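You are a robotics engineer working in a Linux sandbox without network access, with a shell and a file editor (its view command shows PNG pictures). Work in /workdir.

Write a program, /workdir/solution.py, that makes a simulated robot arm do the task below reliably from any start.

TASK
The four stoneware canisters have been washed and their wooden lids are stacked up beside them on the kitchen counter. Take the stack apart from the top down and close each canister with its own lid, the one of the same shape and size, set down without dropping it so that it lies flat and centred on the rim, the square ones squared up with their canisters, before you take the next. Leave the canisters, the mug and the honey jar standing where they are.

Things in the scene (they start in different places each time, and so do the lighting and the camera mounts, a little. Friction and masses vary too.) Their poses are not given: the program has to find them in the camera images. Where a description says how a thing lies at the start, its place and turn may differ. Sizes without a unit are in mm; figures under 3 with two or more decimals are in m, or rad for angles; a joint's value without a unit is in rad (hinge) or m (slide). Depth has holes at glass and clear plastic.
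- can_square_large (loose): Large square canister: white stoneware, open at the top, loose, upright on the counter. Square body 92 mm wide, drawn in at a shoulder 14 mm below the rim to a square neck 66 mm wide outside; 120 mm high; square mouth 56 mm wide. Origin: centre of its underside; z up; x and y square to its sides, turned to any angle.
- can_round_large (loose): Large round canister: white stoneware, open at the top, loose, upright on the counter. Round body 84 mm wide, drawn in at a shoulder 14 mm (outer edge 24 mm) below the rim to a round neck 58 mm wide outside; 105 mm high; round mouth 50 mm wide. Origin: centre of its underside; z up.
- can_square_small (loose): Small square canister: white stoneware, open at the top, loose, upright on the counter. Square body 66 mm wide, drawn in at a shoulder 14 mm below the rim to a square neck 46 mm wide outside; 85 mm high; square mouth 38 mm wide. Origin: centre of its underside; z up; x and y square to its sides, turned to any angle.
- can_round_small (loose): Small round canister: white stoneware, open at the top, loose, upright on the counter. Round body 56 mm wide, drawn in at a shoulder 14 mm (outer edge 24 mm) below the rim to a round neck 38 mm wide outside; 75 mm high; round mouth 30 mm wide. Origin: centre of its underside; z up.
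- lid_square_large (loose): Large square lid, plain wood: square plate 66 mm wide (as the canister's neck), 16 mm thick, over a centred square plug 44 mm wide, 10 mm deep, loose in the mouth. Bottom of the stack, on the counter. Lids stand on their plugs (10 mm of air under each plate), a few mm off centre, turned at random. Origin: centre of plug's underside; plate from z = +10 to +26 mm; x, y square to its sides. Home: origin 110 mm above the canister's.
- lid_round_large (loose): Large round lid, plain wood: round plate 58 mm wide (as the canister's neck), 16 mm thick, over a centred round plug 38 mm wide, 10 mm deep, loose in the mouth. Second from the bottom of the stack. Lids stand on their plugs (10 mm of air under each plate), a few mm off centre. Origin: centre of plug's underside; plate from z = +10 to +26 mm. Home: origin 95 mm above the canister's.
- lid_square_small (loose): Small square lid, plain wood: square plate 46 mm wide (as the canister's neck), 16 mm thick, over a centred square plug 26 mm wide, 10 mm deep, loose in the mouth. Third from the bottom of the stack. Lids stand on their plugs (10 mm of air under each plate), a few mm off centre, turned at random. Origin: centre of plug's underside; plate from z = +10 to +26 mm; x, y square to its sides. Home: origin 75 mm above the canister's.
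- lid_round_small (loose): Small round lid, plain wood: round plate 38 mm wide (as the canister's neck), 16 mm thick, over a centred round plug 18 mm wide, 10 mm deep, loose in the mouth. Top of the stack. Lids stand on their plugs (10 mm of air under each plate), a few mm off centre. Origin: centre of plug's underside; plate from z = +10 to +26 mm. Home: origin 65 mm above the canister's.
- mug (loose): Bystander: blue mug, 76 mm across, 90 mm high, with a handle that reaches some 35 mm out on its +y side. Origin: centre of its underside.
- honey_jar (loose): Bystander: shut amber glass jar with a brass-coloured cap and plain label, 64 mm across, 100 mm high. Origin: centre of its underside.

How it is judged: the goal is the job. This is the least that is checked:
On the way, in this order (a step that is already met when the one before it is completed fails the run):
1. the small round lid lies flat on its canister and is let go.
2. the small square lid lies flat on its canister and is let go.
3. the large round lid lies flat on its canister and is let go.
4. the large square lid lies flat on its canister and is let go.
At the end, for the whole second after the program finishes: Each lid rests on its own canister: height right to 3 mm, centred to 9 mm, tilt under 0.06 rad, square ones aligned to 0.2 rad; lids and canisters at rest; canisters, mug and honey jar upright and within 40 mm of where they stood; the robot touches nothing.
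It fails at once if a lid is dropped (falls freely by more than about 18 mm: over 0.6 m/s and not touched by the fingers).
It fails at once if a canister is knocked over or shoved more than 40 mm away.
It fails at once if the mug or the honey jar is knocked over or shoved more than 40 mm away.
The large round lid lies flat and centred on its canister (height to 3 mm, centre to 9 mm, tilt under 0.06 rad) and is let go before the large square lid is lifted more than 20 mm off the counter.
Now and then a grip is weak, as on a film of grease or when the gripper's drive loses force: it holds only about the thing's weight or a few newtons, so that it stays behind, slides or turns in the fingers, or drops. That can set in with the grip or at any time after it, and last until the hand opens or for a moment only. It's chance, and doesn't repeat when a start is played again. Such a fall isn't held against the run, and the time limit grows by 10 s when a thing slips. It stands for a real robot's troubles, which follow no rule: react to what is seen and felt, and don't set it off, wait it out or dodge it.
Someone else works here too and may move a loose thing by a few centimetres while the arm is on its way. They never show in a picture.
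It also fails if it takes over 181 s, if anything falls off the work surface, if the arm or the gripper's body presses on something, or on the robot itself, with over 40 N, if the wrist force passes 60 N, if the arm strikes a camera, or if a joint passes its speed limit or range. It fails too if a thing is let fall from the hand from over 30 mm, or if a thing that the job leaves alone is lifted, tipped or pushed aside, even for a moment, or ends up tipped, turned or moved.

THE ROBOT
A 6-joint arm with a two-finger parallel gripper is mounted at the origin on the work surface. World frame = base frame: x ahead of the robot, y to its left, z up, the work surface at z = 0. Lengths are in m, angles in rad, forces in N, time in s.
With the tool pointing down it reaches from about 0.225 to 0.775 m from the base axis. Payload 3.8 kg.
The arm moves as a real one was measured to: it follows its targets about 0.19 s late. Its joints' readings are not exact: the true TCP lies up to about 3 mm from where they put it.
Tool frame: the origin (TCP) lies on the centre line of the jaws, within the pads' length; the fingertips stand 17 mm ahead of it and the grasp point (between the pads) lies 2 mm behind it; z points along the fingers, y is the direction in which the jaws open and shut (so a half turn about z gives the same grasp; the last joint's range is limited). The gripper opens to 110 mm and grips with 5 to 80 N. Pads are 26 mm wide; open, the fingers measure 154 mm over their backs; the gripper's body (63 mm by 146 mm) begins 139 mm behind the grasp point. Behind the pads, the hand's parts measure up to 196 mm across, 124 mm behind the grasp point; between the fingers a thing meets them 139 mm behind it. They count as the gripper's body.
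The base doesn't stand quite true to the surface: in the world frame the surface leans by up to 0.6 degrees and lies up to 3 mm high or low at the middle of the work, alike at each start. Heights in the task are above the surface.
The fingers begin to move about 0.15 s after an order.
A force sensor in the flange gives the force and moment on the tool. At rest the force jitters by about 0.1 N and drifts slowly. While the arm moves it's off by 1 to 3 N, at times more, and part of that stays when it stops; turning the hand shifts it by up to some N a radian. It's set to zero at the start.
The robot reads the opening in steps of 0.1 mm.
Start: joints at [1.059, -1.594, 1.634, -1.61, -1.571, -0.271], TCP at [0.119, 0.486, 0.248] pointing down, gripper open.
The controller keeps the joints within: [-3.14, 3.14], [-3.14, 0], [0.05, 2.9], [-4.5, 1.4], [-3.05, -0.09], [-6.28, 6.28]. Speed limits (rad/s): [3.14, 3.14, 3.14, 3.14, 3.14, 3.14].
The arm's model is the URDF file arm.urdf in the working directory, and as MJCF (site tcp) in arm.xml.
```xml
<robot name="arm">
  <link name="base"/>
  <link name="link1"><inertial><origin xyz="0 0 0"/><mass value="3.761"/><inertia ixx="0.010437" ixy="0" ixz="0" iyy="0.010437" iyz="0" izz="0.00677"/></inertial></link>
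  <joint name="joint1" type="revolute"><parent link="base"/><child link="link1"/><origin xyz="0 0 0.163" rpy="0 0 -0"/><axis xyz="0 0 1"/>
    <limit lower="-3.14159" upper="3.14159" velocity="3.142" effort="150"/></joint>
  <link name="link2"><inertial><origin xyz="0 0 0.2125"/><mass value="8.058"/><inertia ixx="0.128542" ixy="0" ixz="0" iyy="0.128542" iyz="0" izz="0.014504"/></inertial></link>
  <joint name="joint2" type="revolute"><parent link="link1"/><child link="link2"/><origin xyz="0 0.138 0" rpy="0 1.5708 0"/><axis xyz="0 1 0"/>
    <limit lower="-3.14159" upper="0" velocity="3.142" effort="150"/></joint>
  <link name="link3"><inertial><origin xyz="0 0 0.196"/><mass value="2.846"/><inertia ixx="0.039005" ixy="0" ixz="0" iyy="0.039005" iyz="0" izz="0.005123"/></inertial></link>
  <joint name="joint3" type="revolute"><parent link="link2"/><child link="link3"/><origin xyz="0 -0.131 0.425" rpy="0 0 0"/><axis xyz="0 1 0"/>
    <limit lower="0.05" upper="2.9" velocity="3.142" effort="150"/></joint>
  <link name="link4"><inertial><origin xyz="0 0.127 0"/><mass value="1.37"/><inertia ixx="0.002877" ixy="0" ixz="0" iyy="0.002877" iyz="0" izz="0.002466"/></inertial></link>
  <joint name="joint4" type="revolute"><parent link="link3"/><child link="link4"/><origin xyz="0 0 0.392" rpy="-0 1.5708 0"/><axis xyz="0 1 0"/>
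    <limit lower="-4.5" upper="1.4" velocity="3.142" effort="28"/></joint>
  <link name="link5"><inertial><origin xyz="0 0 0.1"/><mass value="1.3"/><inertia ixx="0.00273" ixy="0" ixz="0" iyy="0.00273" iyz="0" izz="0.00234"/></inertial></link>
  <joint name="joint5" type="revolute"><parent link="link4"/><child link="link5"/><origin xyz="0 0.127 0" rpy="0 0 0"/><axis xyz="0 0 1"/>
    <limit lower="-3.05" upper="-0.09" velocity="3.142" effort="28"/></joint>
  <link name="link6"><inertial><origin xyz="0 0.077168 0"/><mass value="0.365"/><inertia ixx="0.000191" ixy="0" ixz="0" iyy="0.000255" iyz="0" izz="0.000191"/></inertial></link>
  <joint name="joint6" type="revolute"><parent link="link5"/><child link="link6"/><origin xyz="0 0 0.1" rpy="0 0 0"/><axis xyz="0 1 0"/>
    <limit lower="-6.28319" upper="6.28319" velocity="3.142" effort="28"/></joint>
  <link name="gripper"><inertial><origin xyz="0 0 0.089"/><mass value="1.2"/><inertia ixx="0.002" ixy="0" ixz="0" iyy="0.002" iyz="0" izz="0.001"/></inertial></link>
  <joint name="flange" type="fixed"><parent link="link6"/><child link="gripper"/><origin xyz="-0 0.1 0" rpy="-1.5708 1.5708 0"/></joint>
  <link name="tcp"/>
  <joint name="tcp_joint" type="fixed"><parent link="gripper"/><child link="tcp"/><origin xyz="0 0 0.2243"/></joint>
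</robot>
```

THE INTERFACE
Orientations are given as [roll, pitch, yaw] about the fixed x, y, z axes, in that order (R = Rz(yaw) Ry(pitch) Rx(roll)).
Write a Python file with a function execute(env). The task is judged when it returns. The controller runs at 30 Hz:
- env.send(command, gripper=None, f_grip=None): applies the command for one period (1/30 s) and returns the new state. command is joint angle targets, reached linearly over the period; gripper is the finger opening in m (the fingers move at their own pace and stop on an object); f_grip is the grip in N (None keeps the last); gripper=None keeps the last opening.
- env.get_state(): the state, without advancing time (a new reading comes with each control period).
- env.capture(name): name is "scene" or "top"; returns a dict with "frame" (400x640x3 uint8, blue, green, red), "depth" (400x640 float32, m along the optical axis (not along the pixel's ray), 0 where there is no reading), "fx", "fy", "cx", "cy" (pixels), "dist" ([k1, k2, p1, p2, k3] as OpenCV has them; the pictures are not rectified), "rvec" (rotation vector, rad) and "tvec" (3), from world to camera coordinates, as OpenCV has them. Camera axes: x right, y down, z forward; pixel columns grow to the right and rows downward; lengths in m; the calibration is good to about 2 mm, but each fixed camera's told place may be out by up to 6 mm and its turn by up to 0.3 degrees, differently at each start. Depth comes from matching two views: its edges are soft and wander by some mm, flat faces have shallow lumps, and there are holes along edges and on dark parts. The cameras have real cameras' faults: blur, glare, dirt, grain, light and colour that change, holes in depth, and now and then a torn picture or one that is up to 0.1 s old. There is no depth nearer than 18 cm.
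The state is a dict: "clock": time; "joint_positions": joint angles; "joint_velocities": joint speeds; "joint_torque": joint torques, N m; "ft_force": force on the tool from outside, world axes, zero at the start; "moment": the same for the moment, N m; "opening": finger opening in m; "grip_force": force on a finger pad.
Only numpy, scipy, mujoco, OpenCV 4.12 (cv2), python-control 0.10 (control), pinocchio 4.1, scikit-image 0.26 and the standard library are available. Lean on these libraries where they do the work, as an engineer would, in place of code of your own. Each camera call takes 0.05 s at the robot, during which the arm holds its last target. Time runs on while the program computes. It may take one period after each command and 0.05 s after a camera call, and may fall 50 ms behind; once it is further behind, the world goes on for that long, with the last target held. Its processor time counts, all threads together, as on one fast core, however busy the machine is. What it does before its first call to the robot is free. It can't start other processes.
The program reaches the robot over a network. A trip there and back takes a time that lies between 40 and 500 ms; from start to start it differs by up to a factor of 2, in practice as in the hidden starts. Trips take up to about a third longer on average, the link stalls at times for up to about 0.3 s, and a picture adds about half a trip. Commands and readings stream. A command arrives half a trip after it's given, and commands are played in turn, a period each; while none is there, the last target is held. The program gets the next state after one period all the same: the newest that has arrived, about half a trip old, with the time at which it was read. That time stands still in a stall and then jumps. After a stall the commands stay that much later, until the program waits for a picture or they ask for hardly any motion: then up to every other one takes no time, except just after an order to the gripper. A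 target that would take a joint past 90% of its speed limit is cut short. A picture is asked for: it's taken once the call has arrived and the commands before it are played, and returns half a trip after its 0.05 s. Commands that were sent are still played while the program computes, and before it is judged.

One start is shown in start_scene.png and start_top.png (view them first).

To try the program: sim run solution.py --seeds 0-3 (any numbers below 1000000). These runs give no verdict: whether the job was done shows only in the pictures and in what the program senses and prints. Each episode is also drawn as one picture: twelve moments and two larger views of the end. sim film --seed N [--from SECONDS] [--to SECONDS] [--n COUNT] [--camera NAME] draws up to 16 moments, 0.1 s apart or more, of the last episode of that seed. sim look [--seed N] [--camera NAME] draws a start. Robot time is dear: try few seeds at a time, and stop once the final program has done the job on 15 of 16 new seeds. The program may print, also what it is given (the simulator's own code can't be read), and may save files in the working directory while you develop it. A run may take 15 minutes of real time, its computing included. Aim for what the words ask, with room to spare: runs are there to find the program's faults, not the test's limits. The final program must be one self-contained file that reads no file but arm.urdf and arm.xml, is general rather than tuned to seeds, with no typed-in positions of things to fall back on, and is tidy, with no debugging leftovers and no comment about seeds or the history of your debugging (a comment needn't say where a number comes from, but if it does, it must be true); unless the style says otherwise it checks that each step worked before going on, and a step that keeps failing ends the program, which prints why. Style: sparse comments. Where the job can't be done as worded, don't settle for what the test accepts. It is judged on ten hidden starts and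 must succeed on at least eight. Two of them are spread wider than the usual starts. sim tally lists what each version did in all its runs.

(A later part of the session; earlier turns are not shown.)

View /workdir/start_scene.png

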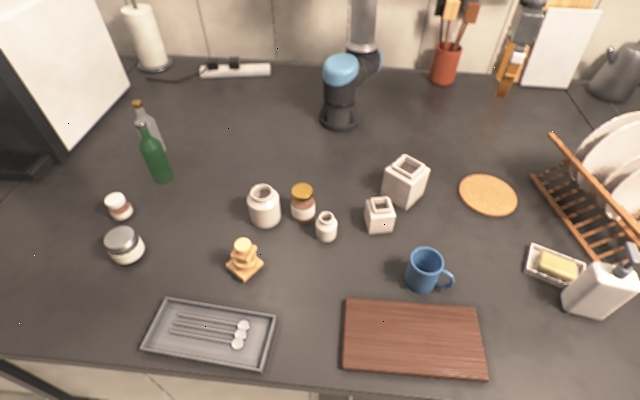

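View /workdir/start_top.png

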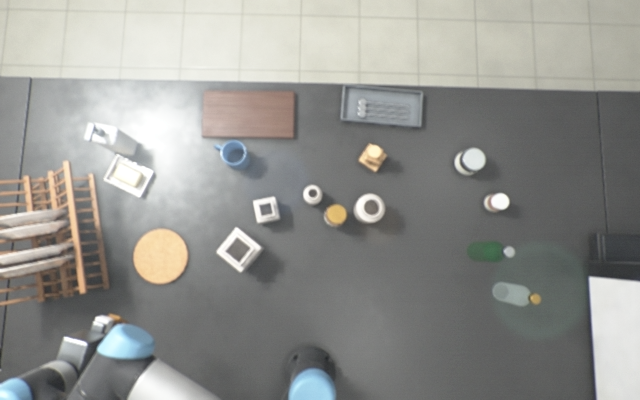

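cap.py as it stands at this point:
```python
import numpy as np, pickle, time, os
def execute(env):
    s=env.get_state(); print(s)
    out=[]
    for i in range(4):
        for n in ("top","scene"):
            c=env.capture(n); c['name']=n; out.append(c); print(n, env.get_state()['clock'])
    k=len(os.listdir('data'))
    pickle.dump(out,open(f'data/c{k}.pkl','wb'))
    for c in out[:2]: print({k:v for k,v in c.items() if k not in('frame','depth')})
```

```bash
cd /workdir; cat > p1.py <<'E'
"""Close four canisters with their own lids, taken from a stack from the top down.

Things are found in depth and located by matching their edges in both colour pictures. The
cameras are first levelled on the counter, aligned on the canisters and tied to the arm by
looking at the hand. Poses are 4x4 matrices in the counter frame (z = 0 on the surface).
"""
import itertools
from dataclasses import dataclass

import cv2
import mujoco
import numpy as np
from scipy import ndimage
from scipy.spatial import ConvexHull
from scipy.spatial.transform import Rotation

MM = 0.001
PLUG, PLATE = 10 * MM, 16 * MM
LID = PLUG + PLATE
TIP = 17 * MM                       # fingertips ahead of the TCP
REACH = (0.24, 0.77)
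MIDDLE = np.array([0.45, 0.0, 0.0])
CELL = 3 * MM
GRID = np.stack(np.meshgrid(np.arange(0.09, 0.86, CELL), np.arange(-0.66, 0.66, CELL), indexing="ij"), -1)


class Failure(Exception):
    pass


# ---------------------------------------------------------------- geometry

def pose(xyz=(0, 0, 0), yaw=0.0, pitch=0.0, roll=0.0):
    T = np.eye(4)
    T[:3, :3] = Rotation.from_euler("xyz", [roll, pitch, yaw]).as_matrix()
    T[:3, 3] = xyz
    return T


def apply(T, points):
    return points @ T[:3, :3].T + T[:3, 3]


def nudged(T, shift=(0, 0, 0), turn=0.0):
    """T shifted, and turned about the vertical through its origin."""
    out = pose(yaw=turn) @ T
    out[:3, 3] = T[:3, 3] + shift
    return out


def yaw_of(T):
    return np.arctan2(T[1, 0], T[0, 0])


def wrap(angle, period):
    return (angle + period / 2) % period - period / 2


def apart(A, B):
    return np.linalg.norm(A[:2, 3] - B[:2, 3])


class Solid:
    """Convex body with points sampled along its edges."""

    def __init__(self, corners):
        self.corners = np.array(corners, float)
        hull = ConvexHull(self.corners)
        self.planes = np.unique(hull.equations.round(7), axis=0)
        rows = []
        for i, k in np.ndindex(hull.neighbors.shape):
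            j = hull.neighbors[i, k]
            ni, nj = hull.equations[[i, j], :3]
            a, b = self.corners[np.delete(hull.simplices[i], k)]
            length = np.linalg.norm(b - a)
            if j > i and ni @ nj < 0.9999 and length > MM:
                n = max(1, round(length / (4 * MM)))
                rows += [(a + (b - a) * (s + 0.5) / n, (b - a) / n, ni, nj) for s in range(n)]
        self.points, self.along, self.left, self.right = np.array(rows).transpose(1, 0, 2)
        self.sharp = (self.left * self.right).sum(1) < 0.85

    def hit(self, eye, rays):
        """Where eye + s * ray enters the body: s, or inf for a miss."""
        slope = rays @ self.planes[:, :3].T + 1e-12
        s = -(self.planes[:, :3] @ eye + self.planes[:, 3]) / slope
        enter, leave = np.where(slope < 0, s, 0).max(1), np.where(slope > 0, s, np.inf).min(1)
        return np.where(enter < leave, enter, np.inf)


def box(*spans):
    return Solid(list(itertools.product(*spans)))


def column(square, *rings):
    """Square or round body through rings given as (z, width)."""
    angles = np.arange(0.5, 4) * np.pi / 2 if square else np.arange(24) * np.pi / 12
    unit = np.c_[np.cos(angles), np.sin(angles)] * (np.sqrt(0.5) if square else 0.5)
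    return Solid([(*xy, z) for z, width in rings for xy in unit * width])


@dataclass
class Pair:
    """A canister and its lid."""
    name: str
    square: bool
    body: float
    neck: float
    mouth: float
    height: float

    def __post_init__(self):
        sq, h, plug = self.square, self.height, self.mouth - 12 * MM
        shoulder = [(h - 14 * MM, self.body)] if sq else [(h - 24 * MM, self.body), (h - 14 * MM, self.neck)]
        self.can = [column(sq, (0, self.body), *shoulder), column(sq, (h - 14 * MM, self.neck), (h, self.neck))]
        self.opening = column(sq, (h, self.mouth), (h + 0.2 * MM, self.mouth))
        self.lid = [column(sq, (PLUG, self.neck), (LID, self.neck)), column(sq, (0, plug), (PLUG, plug))]
        self.turns = np.arange(-6, 6) * np.pi / 24 if sq else np.zeros(1)


PAIRS = [Pair("small round", False, 56 * MM, 38 * MM, 30 * MM, 75 * MM),
         Pair("small square", True, 66 * MM, 46 * MM, 38 * MM, 85 * MM),
         Pair("large round", False, 84 * MM, 58 * MM, 50 * MM, 105 * MM),
         Pair("large square", True, 92 * MM, 66 * MM, 56 * MM, 120 * MM)]

# Finger outline as (tool z, thickness), read off pictures of the hand.
FINGER = np.array([(-105, 40), (-74, 37.5), (-54, 33.5), (-30, 24.5), (-10, 15.5), (17, 2)]) * MM


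def hand_shape(opening):
    solids = [box((-25 * MM, 25 * MM), (-73 * MM, 73 * MM), (-213.5 * MM, -141 * MM))]
    for side in (-1, 1):
        outline = [*FINGER, (FINGER[0, 0], 0), (TIP, 0)]
        solids.append(Solid([(x, side * (opening / 2 + t), z) for x in (-13 * MM, 13 * MM) for z, t in outline]))
        solids.append(box((-15 * MM, 15 * MM), side * (opening / 2 + np.array([11, 43]) * MM), (-127 * MM, -102 * MM)))
    return solids


# ---------------------------------------------------------------- seeing

class View:
    """Rectified colour and depth from one or more shots of a still scene."""

    def __init__(self, shots, mount):
        shot = shots[0]
        self.K = np.array([[shot["fx"], 0, shot["cx"]], [0, shot["fy"], shot["cy"]], [0, 0, 1]])
        self.told = np.eye(4)
        self.told[:3, :3] = Rotation.from_rotvec(np.ravel(shot["rvec"])).as_matrix()
        self.told[:3, 3] = np.ravel(shot["tvec"])
        rows, cols = shot["depth"].shape
        maps = cv2.initUndistortRectifyMap(self.K, np.array(shot["dist"]), None, self.K, (cols, rows), cv2.CV_32FC1)
        frames = np.array([s["frame"] for s in shots], np.float32)
        depths = np.array([s["depth"] for s in shots], np.float32)
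        frame = np.median(frames, 0) if len(shots) > 2 else frames.mean(0)
        depth = depths.sum(0) / np.maximum((depths > 0).sum(0), 1).astype(np.float32)
        self.frame = cv2.remap(frame, *maps, cv2.INTER_CUBIC)
        self.depth = cv2.remap(depth, *maps, cv2.INTER_NEAREST)
        self.rays = np.dstack([*np.meshgrid((np.arange(cols) - shot["cx"]) / shot["fx"],
                                            (np.arange(rows) - shot["cy"]) / shot["fy"]), np.ones((rows, cols))])
        self.remount(mount)
        smooth = cv2.GaussianBlur(self.frame, (0, 0), 0.8)
        smooth /= np.median(smooth[self.counter][::7], 0)
        self.warmth = (smooth[..., 2] - smooth[..., 0]) / (smooth[..., 2] + smooth[..., 0] + 0.1)

    def remount(self, mount):
        """mount takes counter coordinates to the world as this camera's calibration has it."""
        self.T = self.told @ mount
        self.eye = np.linalg.inv(self.T)[:3, 3]
        self.cloud = apply(np.linalg.inv(self.T), (self.rays * self.depth[..., None]).reshape(-1, 3))
        self.cloud = self.cloud.reshape(self.rays.shape)
        near = (abs(self.cloud - MIDDLE) < (0.28, 0.45, 0.025)).all(2)
        self.counter = near & (self.depth > 0)

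    def project(self, points):
        p = apply(self.T, points) @ self.K.T
        return p[..., :2] / p[..., 2:], p[..., 2]

    def window(self, points, margin):
        uv = self.project(points)[0]
        size = np.array(self.depth.shape[::-1])
        lo = np.clip(uv.min(0).astype(int) - margin, 0, size - 4)
        hi = np.clip(uv.max(0).astype(int) + margin, lo + 4, size)
        return np.s_[lo[1]:hi[1], lo[0]:hi[0]], lo

    def plan(self, z):
        """Height and warmth of what is seen through each grid cell of the plane at z."""
        uv = self.project(np.dstack([GRID, np.full(GRID.shape[:2], z)]))[0].astype(np.float32)
        valid = (self.depth > 0).astype(np.float32)
        height = cv2.GaussianBlur(self.cloud[..., 2].astype(np.float32) * valid, (0, 0), 0.7)
        height /= cv2.GaussianBlur(valid, (0, 0), 0.7) + 1e-6
        return [cv2.remap(image, uv, None, cv2.INTER_LINEAR) for image in (height, self.warmth)]


def corners(solids, T):
    return apply(T, np.vstack([s.corners for s in solids]))


def visible_edges(view, solids, T, blockers=()):
    """Midpoints and spans of the edge pieces that the camera should see."""
    eye = apply(np.linalg.inv(T), view.eye)
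    points, along = [], []
    for s in solids:
        left, right = (((eye - s.points) * n).sum(1) > 0 for n in (s.left, s.right))
        keep = np.where(s.sharp, left | right, left ^ right)
        points.append(s.points[keep])
        along.append(s.along[keep])
    points, along = apply(T, np.vstack(points)), np.vstack(along) @ T[:3, :3].T
    keep = np.ones(len(points), bool)
    for group, place in [(solids, T), *blockers]:
        eye, local = apply(np.linalg.inv(place), view.eye), apply(np.linalg.inv(place), points)
        for s in group:
            keep &= s.hit(eye, local - eye) > 0.999
    uv, depth = view.project(points)
    seen = ndimage.map_coordinates(view.depth, uv.T[::-1], order=0)
    keep &= (seen == 0) | (seen > depth - 35 * MM)
    return points[keep], along[keep]


class EdgeImage:
    """Colour gradients around one place in a view."""
    ZOOM = 3
    CHANNELS = np.array([[0.33, 0.33, 0.33], [-0.9, 0, 0.9], [-0.4, 0.8, -0.4]], np.float32)

    def __init__(self, view, points, margin):
        self.view = view
        window, self.origin = view.window(points, margin)
        patch = cv2.resize(cv2.transform(view.frame[window], self.CHANNELS), None,
                           fx=self.ZOOM, fy=self.ZOOM, interpolation=cv2.INTER_CUBIC)
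        gy, gx = np.gradient(cv2.GaussianBlur(patch, (0, 0), 0.6 * self.ZOOM) * self.ZOOM, axis=(0, 1))
        self.tensor = np.dstack([(gx * gx).sum(2), (gx * gy).sum(2), (gy * gy).sum(2)])

    def score(self, points, along, shifts):
        """Edge strength along the model's edges for each shift, and the edges' length in pixels."""
        if not len(points):
            return np.zeros(len(shifts)), 0.0
        uv = self.view.project(points)[0]
        tangent = self.view.project(points + along)[0] - uv
        length = np.linalg.norm(tangent, axis=1) + 1e-9
        tx, ty = (tangent.T / length).astype(np.float32)
        centre = points.mean(0)
        moved = self.view.project(centre + shifts)[0] - self.view.project(centre)[0]
        at = ((uv - self.origin + 0.5 + moved[:, None]) * self.ZOOM - 0.5).astype(np.float32)
        xx, xy, yy = cv2.remap(self.tensor, at, None, cv2.INTER_LINEAR).transpose(2, 0, 1)
        across = np.maximum(xx * ty * ty - 2 * xy * tx * ty + yy * tx * tx, 0)
        strength = np.sqrt(across) - 0.7 * np.sqrt(np.maximum(xx + yy - across, 0))
        return np.tanh(strength / 30) @ length, length.sum()


def fit(views, solids, T, reach, turns=(0.0,), blockers=()):
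    """Match the solids' edges within reach (x, y, z) of T. Returns the pose and the mean edge strength."""
    images = [EdgeImage(v, corners(solids, T), 10 + int(max(reach) / (2 * MM))) for v in views]
    reach, turns = np.array(reach), np.array(turns)
    for step, turn_step in ((2.4 * MM, 0.05), (0.9 * MM, 0.02), (0.3 * MM, 0.0)):
        shifts = np.array(list(itertools.product(*[np.arange(-n, n + 1) * step for n in np.ceil(reach / step - 0.01)])))
        tried = []
        for turn in turns:
            turned = nudged(T, turn=turn)
            scores, lengths = zip(*[im.score(*visible_edges(im.view, solids, turned, blockers), shifts) for im in images])
            mean = sum(scores) / (sum(lengths) + 10)
            tried.append((mean.max(), nudged(turned, shifts[mean.argmax()])))
        strength, T = max(tried, key=lambda t: t[0])
        reach = np.minimum(reach, step)
        turns = np.arange(-2, 3) * turn_step if len(turns) > 1 and turn_step else np.zeros(1)
    return T, strength


@dataclass
class Evidence:
    """How well depth bears out a thing. Shares of its pixels; warmth is its colour, blue to orange."""
    shown: float
    agree: float
    beyond: float
    warmth: float


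def evidence(view, solids, T, skip=(), blockers=(), tolerance=12 * MM):
    window, _ = view.window(corners(solids, T), 3)
    seen = view.depth[window]

    def render(group, place):
        back = np.linalg.inv(view.T @ place)
        rays = view.rays[window].reshape(-1, 3) @ back[:3, :3].T
        return np.min([s.hit(back[:3, 3], rays) for s in group], 0).reshape(seen.shape)

    expected = render(solids, T)
    mask = np.isfinite(expected)
    for group, place in [*blockers, *([(skip, T)] if skip else [])]:
        mask &= render(group, place) > expected
    mask = ndimage.binary_erosion(mask)
    error = (seen - expected)[mask]
    shown = (seen[mask] > 0) & (error > -30 * MM)
    if shown.sum() < 6:
        return Evidence(0.0, 0.0, 0.0, 0.0)
    error = error[shown]
    return Evidence(shown.mean(), (abs(error) < tolerance).mean(), (error > tolerance).mean(),
                    np.median(view.warmth[window][mask][shown]))


def peaks(inside, outside, square, inner, outer, near, count):
    """Places where a footprint lies on the map `inside` and its surroundings are off the map `outside`.

    inner and outer take the distance from the axis (for a square, along the farther side) and give masks.
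    """
    x, y = np.meshgrid(*[np.arange(-27, 28) * CELL] * 2, indexing="ij")
    yaws = np.arange(6) * np.pi / 12 if square else [0.0]
    maps = []
    for yaw in yaws:
        c, s = np.cos(yaw), np.sin(yaw)
        r = np.maximum(abs(c * x + s * y), abs(c * y - s * x)) if square else np.hypot(x, y)
        on, off = (cv2.filter2D(m.astype(np.float32), -1, k(r) / k(r).sum()) for m, k in ((inside, inner), (outside, outer)))
        maps.append(on * (1 - off))
    score = np.max(maps, 0)
    radius = np.linalg.norm(GRID, axis=2)
    score[(radius < REACH[0]) | (radius > REACH[1])] = 0
    if near is not None:
        score[np.linalg.norm(GRID - near[:2, 3], axis=2) > 0.09] = 0
    for _ in range(count):
        cell = np.unravel_index(score.argmax(), score.shape)
        if score[cell] < 0.15:
            return
        yield GRID[cell], yaws[np.argmax([m[cell] for m in maps])], score[cell]
        score[np.linalg.norm(GRID - GRID[cell], axis=2) < 0.04] = 0


def level(view):
    """Mount that puts the counter, as this view's depth shows it, at z = 0."""
    points = view.cloud[view.counter][::3] - MIDDLE
    A = np.c_[points[:, :2], np.ones(len(points))]
    plane = np.array([0, 0, np.median(points[:, 2])])
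    for limit in (10 * MM, 6 * MM, 5 * MM, 5 * MM):
        flat = abs(points[:, 2] - A @ plane) < limit
        plane = np.linalg.lstsq(A[flat], points[flat, 2], rcond=None)[0]
    return pose(MIDDLE + (0, 0, plane[2]), pitch=-plane[0], roll=plane[1]) @ pose(-MIDDLE)
E
cat > t1.py <<'E'
from p1 import *
import pickle,time
np.set_printoptions(precision=4,suppress=True,linewidth=170)
def tile(v,items,size=70,z=4):
    c=v.project(corners(*items[0]).mean(0))[0].round()
    im=cv2.resize(cv2.getRectSubPix(np.clip(v.frame,0,255).astype(np.uint8),(size+1,size+1),tuple(c)),None,fx=z,fy=z,interpolation=cv2.INTER_CUBIC)
    for s,T in items:
        p,_=visible_edges(v,s,T)
        for uv in v.project(p)[0]: cv2.circle(im,tuple(np.round(((uv-c+size/2+.5)*z-.5)).astype(int)),1,(0,0,255),-1)
    return im
if __name__=='__main__':
 rows=[]
 for k in range(6):
    d=pickle.load(open(f'data/c{k}.pkl','rb'))
    t=time.process_time()
    V=[View(d[i::2][:3],np.eye(4)) for i in(0,1)]
    for v in V: v.remount(level(v))
    print('seed',k,time.process_time()-t); row=[]
    for p in PAIRS:
        h,w=V[0].plan(p.height-.01); best=[]
        ins=(abs(h-p.height+.018)<.018)&(abs(w)<.12); out=h>p.height-.035
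        for xy,yaw,sc in peaks(ins,out,p.square,lambda r:(r>p.mouth/2+.002)&(r<p.body/2-.002),lambda r:(r<p.mouth/2-.006)|((r>p.body/2+.008)&(r<p.body/2+.011)),None,3):
            T,s=fit(V[:1],p.can+[p.opening],pose((*xy,0),yaw),(.012,.012,0),p.turns[3:10] if p.square else p.turns)
            T2,s2=fit(V[1:],p.can+[p.opening],T,(.02,.02,0),p.turns[5:8] if p.square else p.turns)
            e=[evidence(v,p.can,t,skip=[p.opening]) for v,t in zip(V,(T,T2))]; m=evidence(V[0],[p.opening],T)
            print(p.name,xy,'%.2f'%sc,T[:2,3],'%.2f %.2f'%(s,s2),(T2-T)[:2,3]*1000,'%.3f'%(yaw_of(T2)-yaw_of(T)),[np.array(list(x.__dict__.values())).round(2) for x in e],'%.2f'%m.beyond)
            best.append((T,T2))
        row+=[tile(v,[(p.can+[p.opening],t)],56) for v,t in zip(V,best[0])]
    print(time.process_time()-t)
    rows.append(np.hstack(row))
 cv2.imwrite('a.png',np.vstack(rows))
E
sed -i 's/for v,t in zip(V,(T,T2))/for v,t in zip(V,(T,T2))/' t1.py; OMP_NUM_THREADS=1 OPENBLAS_NUM_THREADS=1 python t1.py
```

View /workdir/a.png

```text
seed 0 0.14920305100000003
small round [0.657 0.237] 0.87 [0.6642 0.2415] 0.56 0.59 [-5.7  1.5] 0.000 [array([0.99, 0.75, 0.16, 0.01]), array([ 1.  ,  0.94,  0.06, -0.01])] 1.00
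small round [ 0.504 -0.57 ] 0.68 [ 0.5097 -0.5799] 0.45 0.37 [-2.7  7.8] 0.000 [array([0.63, 0.93, 0.07, 0.  ]), array([ 0.65,  0.93,  0.07, -0.05])] 0.24
small round [ 0.621 -0.036] 0.51 [ 0.6156 -0.0366] 0.49 0.38 [-17.1   2.7] 0.000 [array([0.9 , 0.38, 0.25, 0.02]), array([ 0.45,  0.13,  0.36, -0.02])] 1.00
small square [ 0.615 -0.036] 0.92 [ 0.6177 -0.0369] 0.50 0.53 [-2.4  4.8] 0.000 [array([1.  , 0.76, 0.24, 0.02]), array([ 1.  ,  0.92,  0.08, -0.01])] 1.00
small square [ 0.6   -0.261] 0.65 [ 0.6003 -0.2616] 0.38 0.30 [-19.8   0. ] -0.251 [array([0.87, 0.36, 0.12, 0.01]), array([ 0.53,  0.11,  0.06, -0.04])] 1.00
small square [ 0.597 -0.441] 0.52 [ 0.6021 -0.4518] 0.29 0.22 [11.7 22.2] 0.211 [array([ 0.97,  0.64,  0.21, -0.01]), array([ 1.  ,  0.23,  0.77, -0.02])] 0.17
large round [ 0.594 -0.255] 0.76 [ 0.597  -0.2622] 0.56 0.59 [-3.9  6.9] 0.000 [array([0.99, 0.6 , 0.28, 0.02]), array([ 0.99,  0.96,  0.04, -0.04])] 1.00
large round [ 0.348 -0.309] 0.41 [ 0.348  -0.3057] 0.39 0.31 [ -6.6 -22.5] 0.000 [array([0.73, 0.17, 0.23, 0.01]), array([0.61, 0.47, 0.1 , 0.01])] 1.00
large round [ 0.57  -0.459] 0.25 [ 0.5856 -0.4434] 0.29 0.19 [25.2 14.7] 0.000 [array([ 1.  ,  0.07,  0.93, -0.  ]), array([ 1.  ,  0.04,  0.96, -0.02])] 1.00
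large square [ 0.348 -0.3  ] 0.96 [ 0.3471 -0.3039] 0.57 0.57 [-2.1  2.4] 0.000 [array([0.98, 0.79, 0.19, 0.01]), array([ 0.99,  0.93,  0.05, -0.03])] 1.00
large square [ 0.384 -0.24 ] 0.33 [ 0.3714 -0.2526] 0.11 0.22 [-15.  -25.2] -0.011 [array([0.98, 0.13, 0.87, 0.01]), array([ 1.  ,  0.4 ,  0.6 , -0.02])] 0.88
large square [ 0.285 -0.264] 0.28 [ 0.2718 -0.2772] 0.15 0.17 [  5.4 -11.4] 0.161 [array([1. , 0.1, 0.9, 0. ]), array([0.61, 0.21, 0.64, 0.  ])] 1.00
0.7343736460000001
seed 1 0.15247463499999991
small round [0.645 0.069] 0.86 [0.6528 0.0675] 0.59 0.57 [-12.3   4.8] 0.000 [array([ 1.  ,  0.65,  0.26, -0.  ]), array([ 1.  ,  0.95,  0.05, -0.02])] 1.00
small round [ 0.543 -0.303] 0.55 [ 0.5364 -0.2958] 0.44 0.26 [-10.8   6.6] 0.000 [array([ 0.87,  0.29,  0.06, -0.01]), array([ 1.  ,  0.22,  0.  , -0.04])] 1.00
small round [ 0.501 -0.282] 0.36 [ 0.5166 -0.2664] 0.19 0.26 [  9.  -22.8] 0.000 [array([ 1.  ,  0.04,  0.96, -0.  ]), array([ 1.  ,  0.22,  0.  , -0.04])] 0.30
small square [ 0.537 -0.294] 0.95 [ 0.5364 -0.2979] 0.49 0.55 [-9.6  5.1] -0.020 [array([ 0.99,  0.85,  0.15, -0.01]), array([ 0.99,  0.95,  0.05, -0.03])] 0.99
small square [0.444 0.099] 0.83 [0.4452 0.099 ] 0.43 0.32 [-25.2   2.4] 0.271 [array([ 0.98,  0.45,  0.14, -0.01]), array([ 0.58,  0.07,  0.01, -0.03])] 1.00
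small square [ 0.492 -0.282] 0.36 [ 0.4764 -0.2688] 0.13 0.18 [-16.8  -9.9] 0.061 [array([ 0.99,  0.03,  0.96, -0.01]), array([ 0.79,  0.08,  0.81, -0.02])] 1.00
large round [0.444 0.099] 0.80 [0.4443 0.0972] 0.62 0.60 [-10.8   3. ] 0.000 [array([ 1.  ,  0.68,  0.32, -0.01]), array([ 1.  ,  0.95,  0.05, -0.02])] 1.00
large round [0.612 0.327] 0.43 [0.6111 0.3222] 0.43 0.34 [-14.1   6.3] 0.000 [array([ 0.8 ,  0.21,  0.19, -0.01]), array([ 0.74,  0.05,  0.04, -0.01])] 1.00
large round [ 0.54  -0.294] 0.26 [ 0.5373 -0.2964] 0.34 0.33 [ 5.1 13.5] 0.000 [array([ 1.  ,  0.11,  0.88, -0.01]), array([ 0.99,  0.03,  0.97, -0.02])] 1.00
large square [0.609 0.318] 0.95 [0.6114 0.3231] 0.54 0.56 [-7.5  0.3] 0.000 [array([ 0.99,  0.8 ,  0.14, -0.01]), array([ 0.99,  0.94,  0.06, -0.01])] 1.00
large square [0.54  0.309] 0.33 [0.5514 0.2934] 0.15 0.13 [20.4  6. ] -0.030 [array([0.97, 0.12, 0.88, 0.  ]), array([ 0.81,  0.28,  0.6 , -0.01])] 0.99
large square [0.615 0.246] 0.32 [0.6027 0.2571] 0.11 0.10 [0.3 0.9] 0.020 [array([ 0.99,  0.11,  0.89, -0.  ]), array([ 1.  ,  0.09,  0.91, -0.  ])] 0.96
0.752811074
seed 2 0.1348262269999998
small round [0.615 0.   ] 0.84 [0.6249 0.0003] 0.55 0.53 [ 0.9 -9.3] 0.000 [array([0.99, 0.55, 0.36, 0.03]), array([1.  , 0.95, 0.05, 0.02])] 1.00
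small round [ 0.513 -0.474] 0.68 [ 0.5157 -0.4815] 0.44 0.32 [ 6.9 -2.7] 0.000 [array([0.67, 0.86, 0.14, 0.03]), array([0.59, 0.84, 0.13, 0.02])] 0.41
small round [ 0.498 -0.129] 0.62 [ 0.4935 -0.1263] 0.31 0.31 [-0.3 -9.9] 0.000 [array([0.94, 0.41, 0.21, 0.03]), array([0.8 , 0.08, 0.06, 0.02])] 1.00
small square [ 0.492 -0.126] 0.89 [ 0.4968 -0.1269] 0.42 0.46 [ 5.7 -7.8] 0.020 [array([0.97, 0.66, 0.34, 0.03]), array([0.97, 0.92, 0.07, 0.02])] 1.00
small square [ 0.615 -0.444] 0.52 [ 0.6204 -0.4521] 0.28 0.19 [15.3 17.4] 0.111 [array([1.  , 0.72, 0.24, 0.01]), array([ 1.  ,  0.11,  0.89, -0.01])] 0.12
small square [0.534 0.351] 0.51 [0.5337 0.3546] 0.29 0.32 [-15.9  -5.4] -0.191 [array([0.72, 0.23, 0.12, 0.03]), array([0.52, 0.16, 0.09, 0.02])] 0.99
large round [0.528 0.345] 0.91 [0.5319 0.3522] 0.46 0.51 [  3.3 -13.8] 0.000 [array([0.96, 0.58, 0.16, 0.03]), array([1.  , 0.94, 0.06, 0.02])] 1.00
large round [ 0.441 -0.258] 0.41 [ 0.4467 -0.2511] 0.26 0.37 [ -9. -15.] 0.000 [array([0.79, 0.16, 0.23, 0.04]), array([0.22, 0.13, 0.12, 0.01])] 1.00
large round [ 0.384 -0.234] 0.26 [ 0.3732 -0.2376] 0.08 0.18 [  1.8 -24.9] 0.000 [array([1.  , 0.06, 0.9 , 0.  ]), array([0.37, 0.33, 0.4 , 0.  ])] 1.00
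large square [ 0.447 -0.252] 0.93 [ 0.4467 -0.2526] 0.39 0.54 [ 6.3 -6.6] 0.000 [array([0.99, 0.75, 0.2 , 0.03]), array([1.  , 0.97, 0.03, 0.02])] 1.00
large square [ 0.465 -0.183] 0.30 [ 0.4692 -0.1809] 0.16 0.15 [  0.3 -23.4] 0.000 [array([0.99, 0.15, 0.84, 0.02]), array([0.87, 0.29, 0.64, 0.02])] 1.00
large square [ 0.378 -0.228] 0.29 [ 0.3642 -0.2391] 0.09 0.15 [ 14.4 -20.4] 0.181 [array([1.  , 0.07, 0.93, 0.  ]), array([ 0.57,  0.26,  0.61, -0.  ])] 1.00
0.7372030630000002
seed 3 0.1421849530000001
small round [ 0.483 -0.363] 0.85 [ 0.4854 -0.3693] 0.58 0.54 [-9.9  2.4] 0.000 [array([0.99, 0.84, 0.12, 0.01]), array([1.  , 0.95, 0.05, 0.01])] 1.00
small round [0.717 0.003] 0.49 [ 0.7077 -0.0015] 0.47 0.42 [-18.   -7.8] 0.000 [array([0.83, 0.22, 0.24, 0.01]), array([0.6 , 0.12, 0.23, 0.01])] 1.00
small round [ 0.672 -0.021] 0.36 [ 0.6876 -0.0246] 0.19 0.42 [ 2.1 15.3] 0.000 [array([1.  , 0.16, 0.78, 0.01]), array([0.6 , 0.12, 0.23, 0.01])] 0.10
small square [0.705 0.   ] 0.93 [0.708  0.0009] 0.48 0.60 [-7.8 -2.4] 0.000 [array([1.  , 0.69, 0.23, 0.01]), array([1.  , 0.89, 0.11, 0.01])] 1.00
small square [0.54  0.303] 0.61 [0.5409 0.3048] 0.32 0.32 [-24.3  -0.3] 0.271 [array([0.81, 0.34, 0.07, 0.01]), array([0.57, 0.12, 0.08, 0.01])] 1.00
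small square [ 0.657 -0.015] 0.34 [ 0.6726 -0.0078] 0.12 0.43 [25.2  8.4] 0.231 [array([ 1.  ,  0.13,  0.87, -0.  ]), array([0.99, 0.86, 0.12, 0.01])] 0.96
large round [0.534 0.294] 0.80 [0.5412 0.3036] 0.50 0.48 [-14.1  -3.9] 0.000 [array([0.98, 0.62, 0.24, 0.01]), array([0.98, 0.86, 0.09, 0.02])] 0.99
large round [0.441 0.102] 0.44 [0.4404 0.1023] 0.34 0.43 [-16.5  -0.3] 0.000 [array([0.84, 0.19, 0.32, 0.01]), array([0.54, 0.06, 0.06, 0.01])] 1.00
large round [0.702 0.003] 0.25 [ 0.7092 -0.0054] 0.37 0.33 [ 6.3 13.5] 0.000 [array([0.99, 0.13, 0.85, 0.01]), array([0.99, 0.04, 0.96, 0.01])] 1.00
large square [0.441 0.099] 0.82 [0.4401 0.1023] 0.54 0.51 [-7.2 -3. ] 0.000 [array([0.95, 0.64, 0.35, 0.01]), array([0.98, 0.94, 0.06, 0.02])] 1.00
large square [0.384 0.057] 0.28 [0.3723 0.0579] 0.11 0.20 [6.6 6. ] 0.020 [array([ 1.  ,  0.13,  0.87, -0.  ]), array([0.74, 0.32, 0.59, 0.01])] 1.00
large square [0.495 0.147] 0.25 [0.5022 0.1464] 0.19 0.13 [-20.7 -13.5] 0.000 [array([ 0.92,  0.27,  0.72, -0.01]), array([1.  , 0.2 , 0.8 , 0.01])] 1.00
0.7734176050000001
seed 4 0.1343114270000001
small round [ 0.507 -0.024] 0.86 [ 0.5103 -0.0249] 0.48 0.37 [-0.9  1.2] 0.000 [array([ 1.  ,  0.76,  0.24, -0.  ]), array([ 1.  ,  0.94,  0.06, -0.01])] 1.00
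small round [ 0.534 -0.516] 0.70 [ 0.537  -0.5283] 0.44 0.35 [16.5 18.6] 0.000 [array([ 0.64,  0.93,  0.07, -0.02]), array([0.19, 0.13, 0.71, 0.  ])] 0.36
small round [ 0.639 -0.159] 0.57 [ 0.6333 -0.1578] 0.38 0.27 [-0.9 -6. ] 0.000 [array([ 0.95,  0.4 ,  0.13, -0.01]), array([ 0.79,  0.08,  0.09, -0.02])] 1.00
small square [ 0.633 -0.156] 0.88 [ 0.6372 -0.1557] 0.46 0.41 [-0.3  0.6] 0.030 [array([ 1.  ,  0.67,  0.33, -0.01]), array([ 1.  ,  0.98,  0.02, -0.02])] 1.00
small square [ 0.495 -0.198] 0.62 [ 0.4974 -0.1938] 0.33 0.27 [-22.2 -12.6] -0.181 [array([ 0.89,  0.4 ,  0.09, -0.01]), array([ 0.38,  0.18,  0.18, -0.01])] 1.00
small square [ 0.606 -0.444] 0.52 [ 0.6102 -0.4518] 0.28 0.24 [0.  0.6] 0.271 [array([ 0.99,  0.67,  0.21, -0.02]), array([ 0.99,  0.95,  0.05, -0.02])] 0.04
large round [ 0.492 -0.192] 0.80 [ 0.4947 -0.1965] 0.45 0.47 [-1.5  0.9] 0.000 [array([ 0.98,  0.69,  0.25, -0.01]), array([ 0.99,  0.93,  0.07, -0.01])] 1.00
large round [0.615 0.132] 0.51 [0.603  0.1251] 0.30 0.30 [-4.5  1.8] 0.000 [array([ 0.91,  0.29,  0.23, -0.01]), array([ 0.54,  0.06,  0.05, -0.02])] 0.98
large round [ 0.621 -0.417] 0.25 [ 0.6054 -0.429 ] 0.33 0.35 [25.2 -5.1] 0.000 [array([ 1.  ,  0.03,  0.97, -0.01]), array([ 1.  ,  0.05,  0.95, -0.01])] 1.00
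large square [0.606 0.126] 0.90 [0.6081 0.1287] 0.45 0.42 [-0.3  1.2] 0.030 [array([ 0.99,  0.76,  0.24, -0.01]), array([ 1.  ,  0.96,  0.04, -0.01])] 1.00
large square [0.546 0.09 ] 0.32 [0.5373 0.0876] 0.10 0.10 [13.8  4.8] 0.080 [array([ 1.  ,  0.12,  0.88, -0.  ]), array([ 0.8 ,  0.31,  0.61, -0.01])] 1.00
large square [0.642 0.066] 0.27 [0.6477 0.0624] 0.18 0.12 [14.7 -8.4] -0.020 [array([ 0.98,  0.19,  0.78, -0.01]), array([ 1.  ,  0.08,  0.91, -0.01])] 1.00
0.779792816
seed 5 0.140043425
small round [ 0.387 -0.363] 0.79 [ 0.3885 -0.3663] 0.55 0.53 [-1.2 -3.6] 0.000 [array([1.  , 0.88, 0.12, 0.06]), array([ 1.  ,  0.92,  0.08, -0.01])] 1.00
small round [ 0.564 -0.522] 0.66 [ 0.5718 -0.5352] 0.47 0.36 [ 3.9 -1.8] 0.000 [array([0.67, 0.83, 0.07, 0.06]), array([ 0.48,  0.86,  0.11, -0.04])] 0.30
small round [ 0.567 -0.243] 0.59 [ 0.5646 -0.2406] 0.40 0.34 [-5.7  0.9] 0.000 [array([0.85, 0.23, 0.22, 0.06]), array([ 0.81,  0.07,  0.04, -0.02])] 1.00
small square [ 0.564 -0.234] 0.97 [ 0.5655 -0.2391] 0.46 0.52 [ 0.6 -0.6] -0.030 [array([0.99, 0.73, 0.24, 0.06]), array([ 0.99,  0.97,  0.03, -0.02])] 0.99
small square [ 0.522 -0.021] 0.69 [ 0.5202 -0.0207] 0.39 0.34 [-18.3  -6.3] -0.040 [array([0.9 , 0.34, 0.11, 0.06]), array([ 0.51,  0.11,  0.07, -0.02])] 1.00
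small square [ 0.564 -0.189] 0.35 [ 0.5616 -0.2046] 0.15 0.28 [  8.7 -25.2] -0.030 [array([ 1.  ,  0.17,  0.83, -0.  ]), array([ 0.99,  0.6 ,  0.4 , -0.01])] 0.90
large round [ 0.516 -0.021] 0.80 [ 0.5232 -0.021 ] 0.50 0.60 [-7.5 -3.3] 0.000 [array([0.92, 0.61, 0.33, 0.07]), array([ 0.99,  0.92,  0.08, -0.01])] 1.00
large round [0.579 0.096] 0.47 [0.582  0.0948] 0.35 0.44 [-13.8  -2.4] 0.000 [array([0.75, 0.23, 0.3 , 0.06]), array([ 0.52,  0.06,  0.11, -0.01])] 1.00
large round [0.549 0.03 ] 0.32 [0.5646 0.0279] 0.17 0.12 [-15.3  17.7] 0.000 [array([0.95, 0.16, 0.65, 0.03]), array([ 0.57,  0.12,  0.76, -0.01])] 1.00
large square [0.576 0.093] 0.92 [0.5817 0.0936] 0.46 0.62 [-1.5 -2.7] 0.020 [array([0.92, 0.62, 0.3 , 0.06]), array([1.  , 0.97, 0.03, 0.  ])] 1.00
large square [0.504 0.102] 0.30 [0.4884 0.1023] 0.09 0.21 [10.2 -1.2] 0.000 [array([0.99, 0.02, 0.98, 0.  ]), array([ 0.67,  0.48,  0.41, -0.01])] 1.00
large square [0.558 0.024] 0.29 [0.5619 0.0351] 0.18 0.16 [ 8.7 25.2] 0.271 [array([0.93, 0.15, 0.82, 0.02]), array([ 0.9 ,  0.47,  0.48, -0.  ])] 0.99
0.7477489109999995
```

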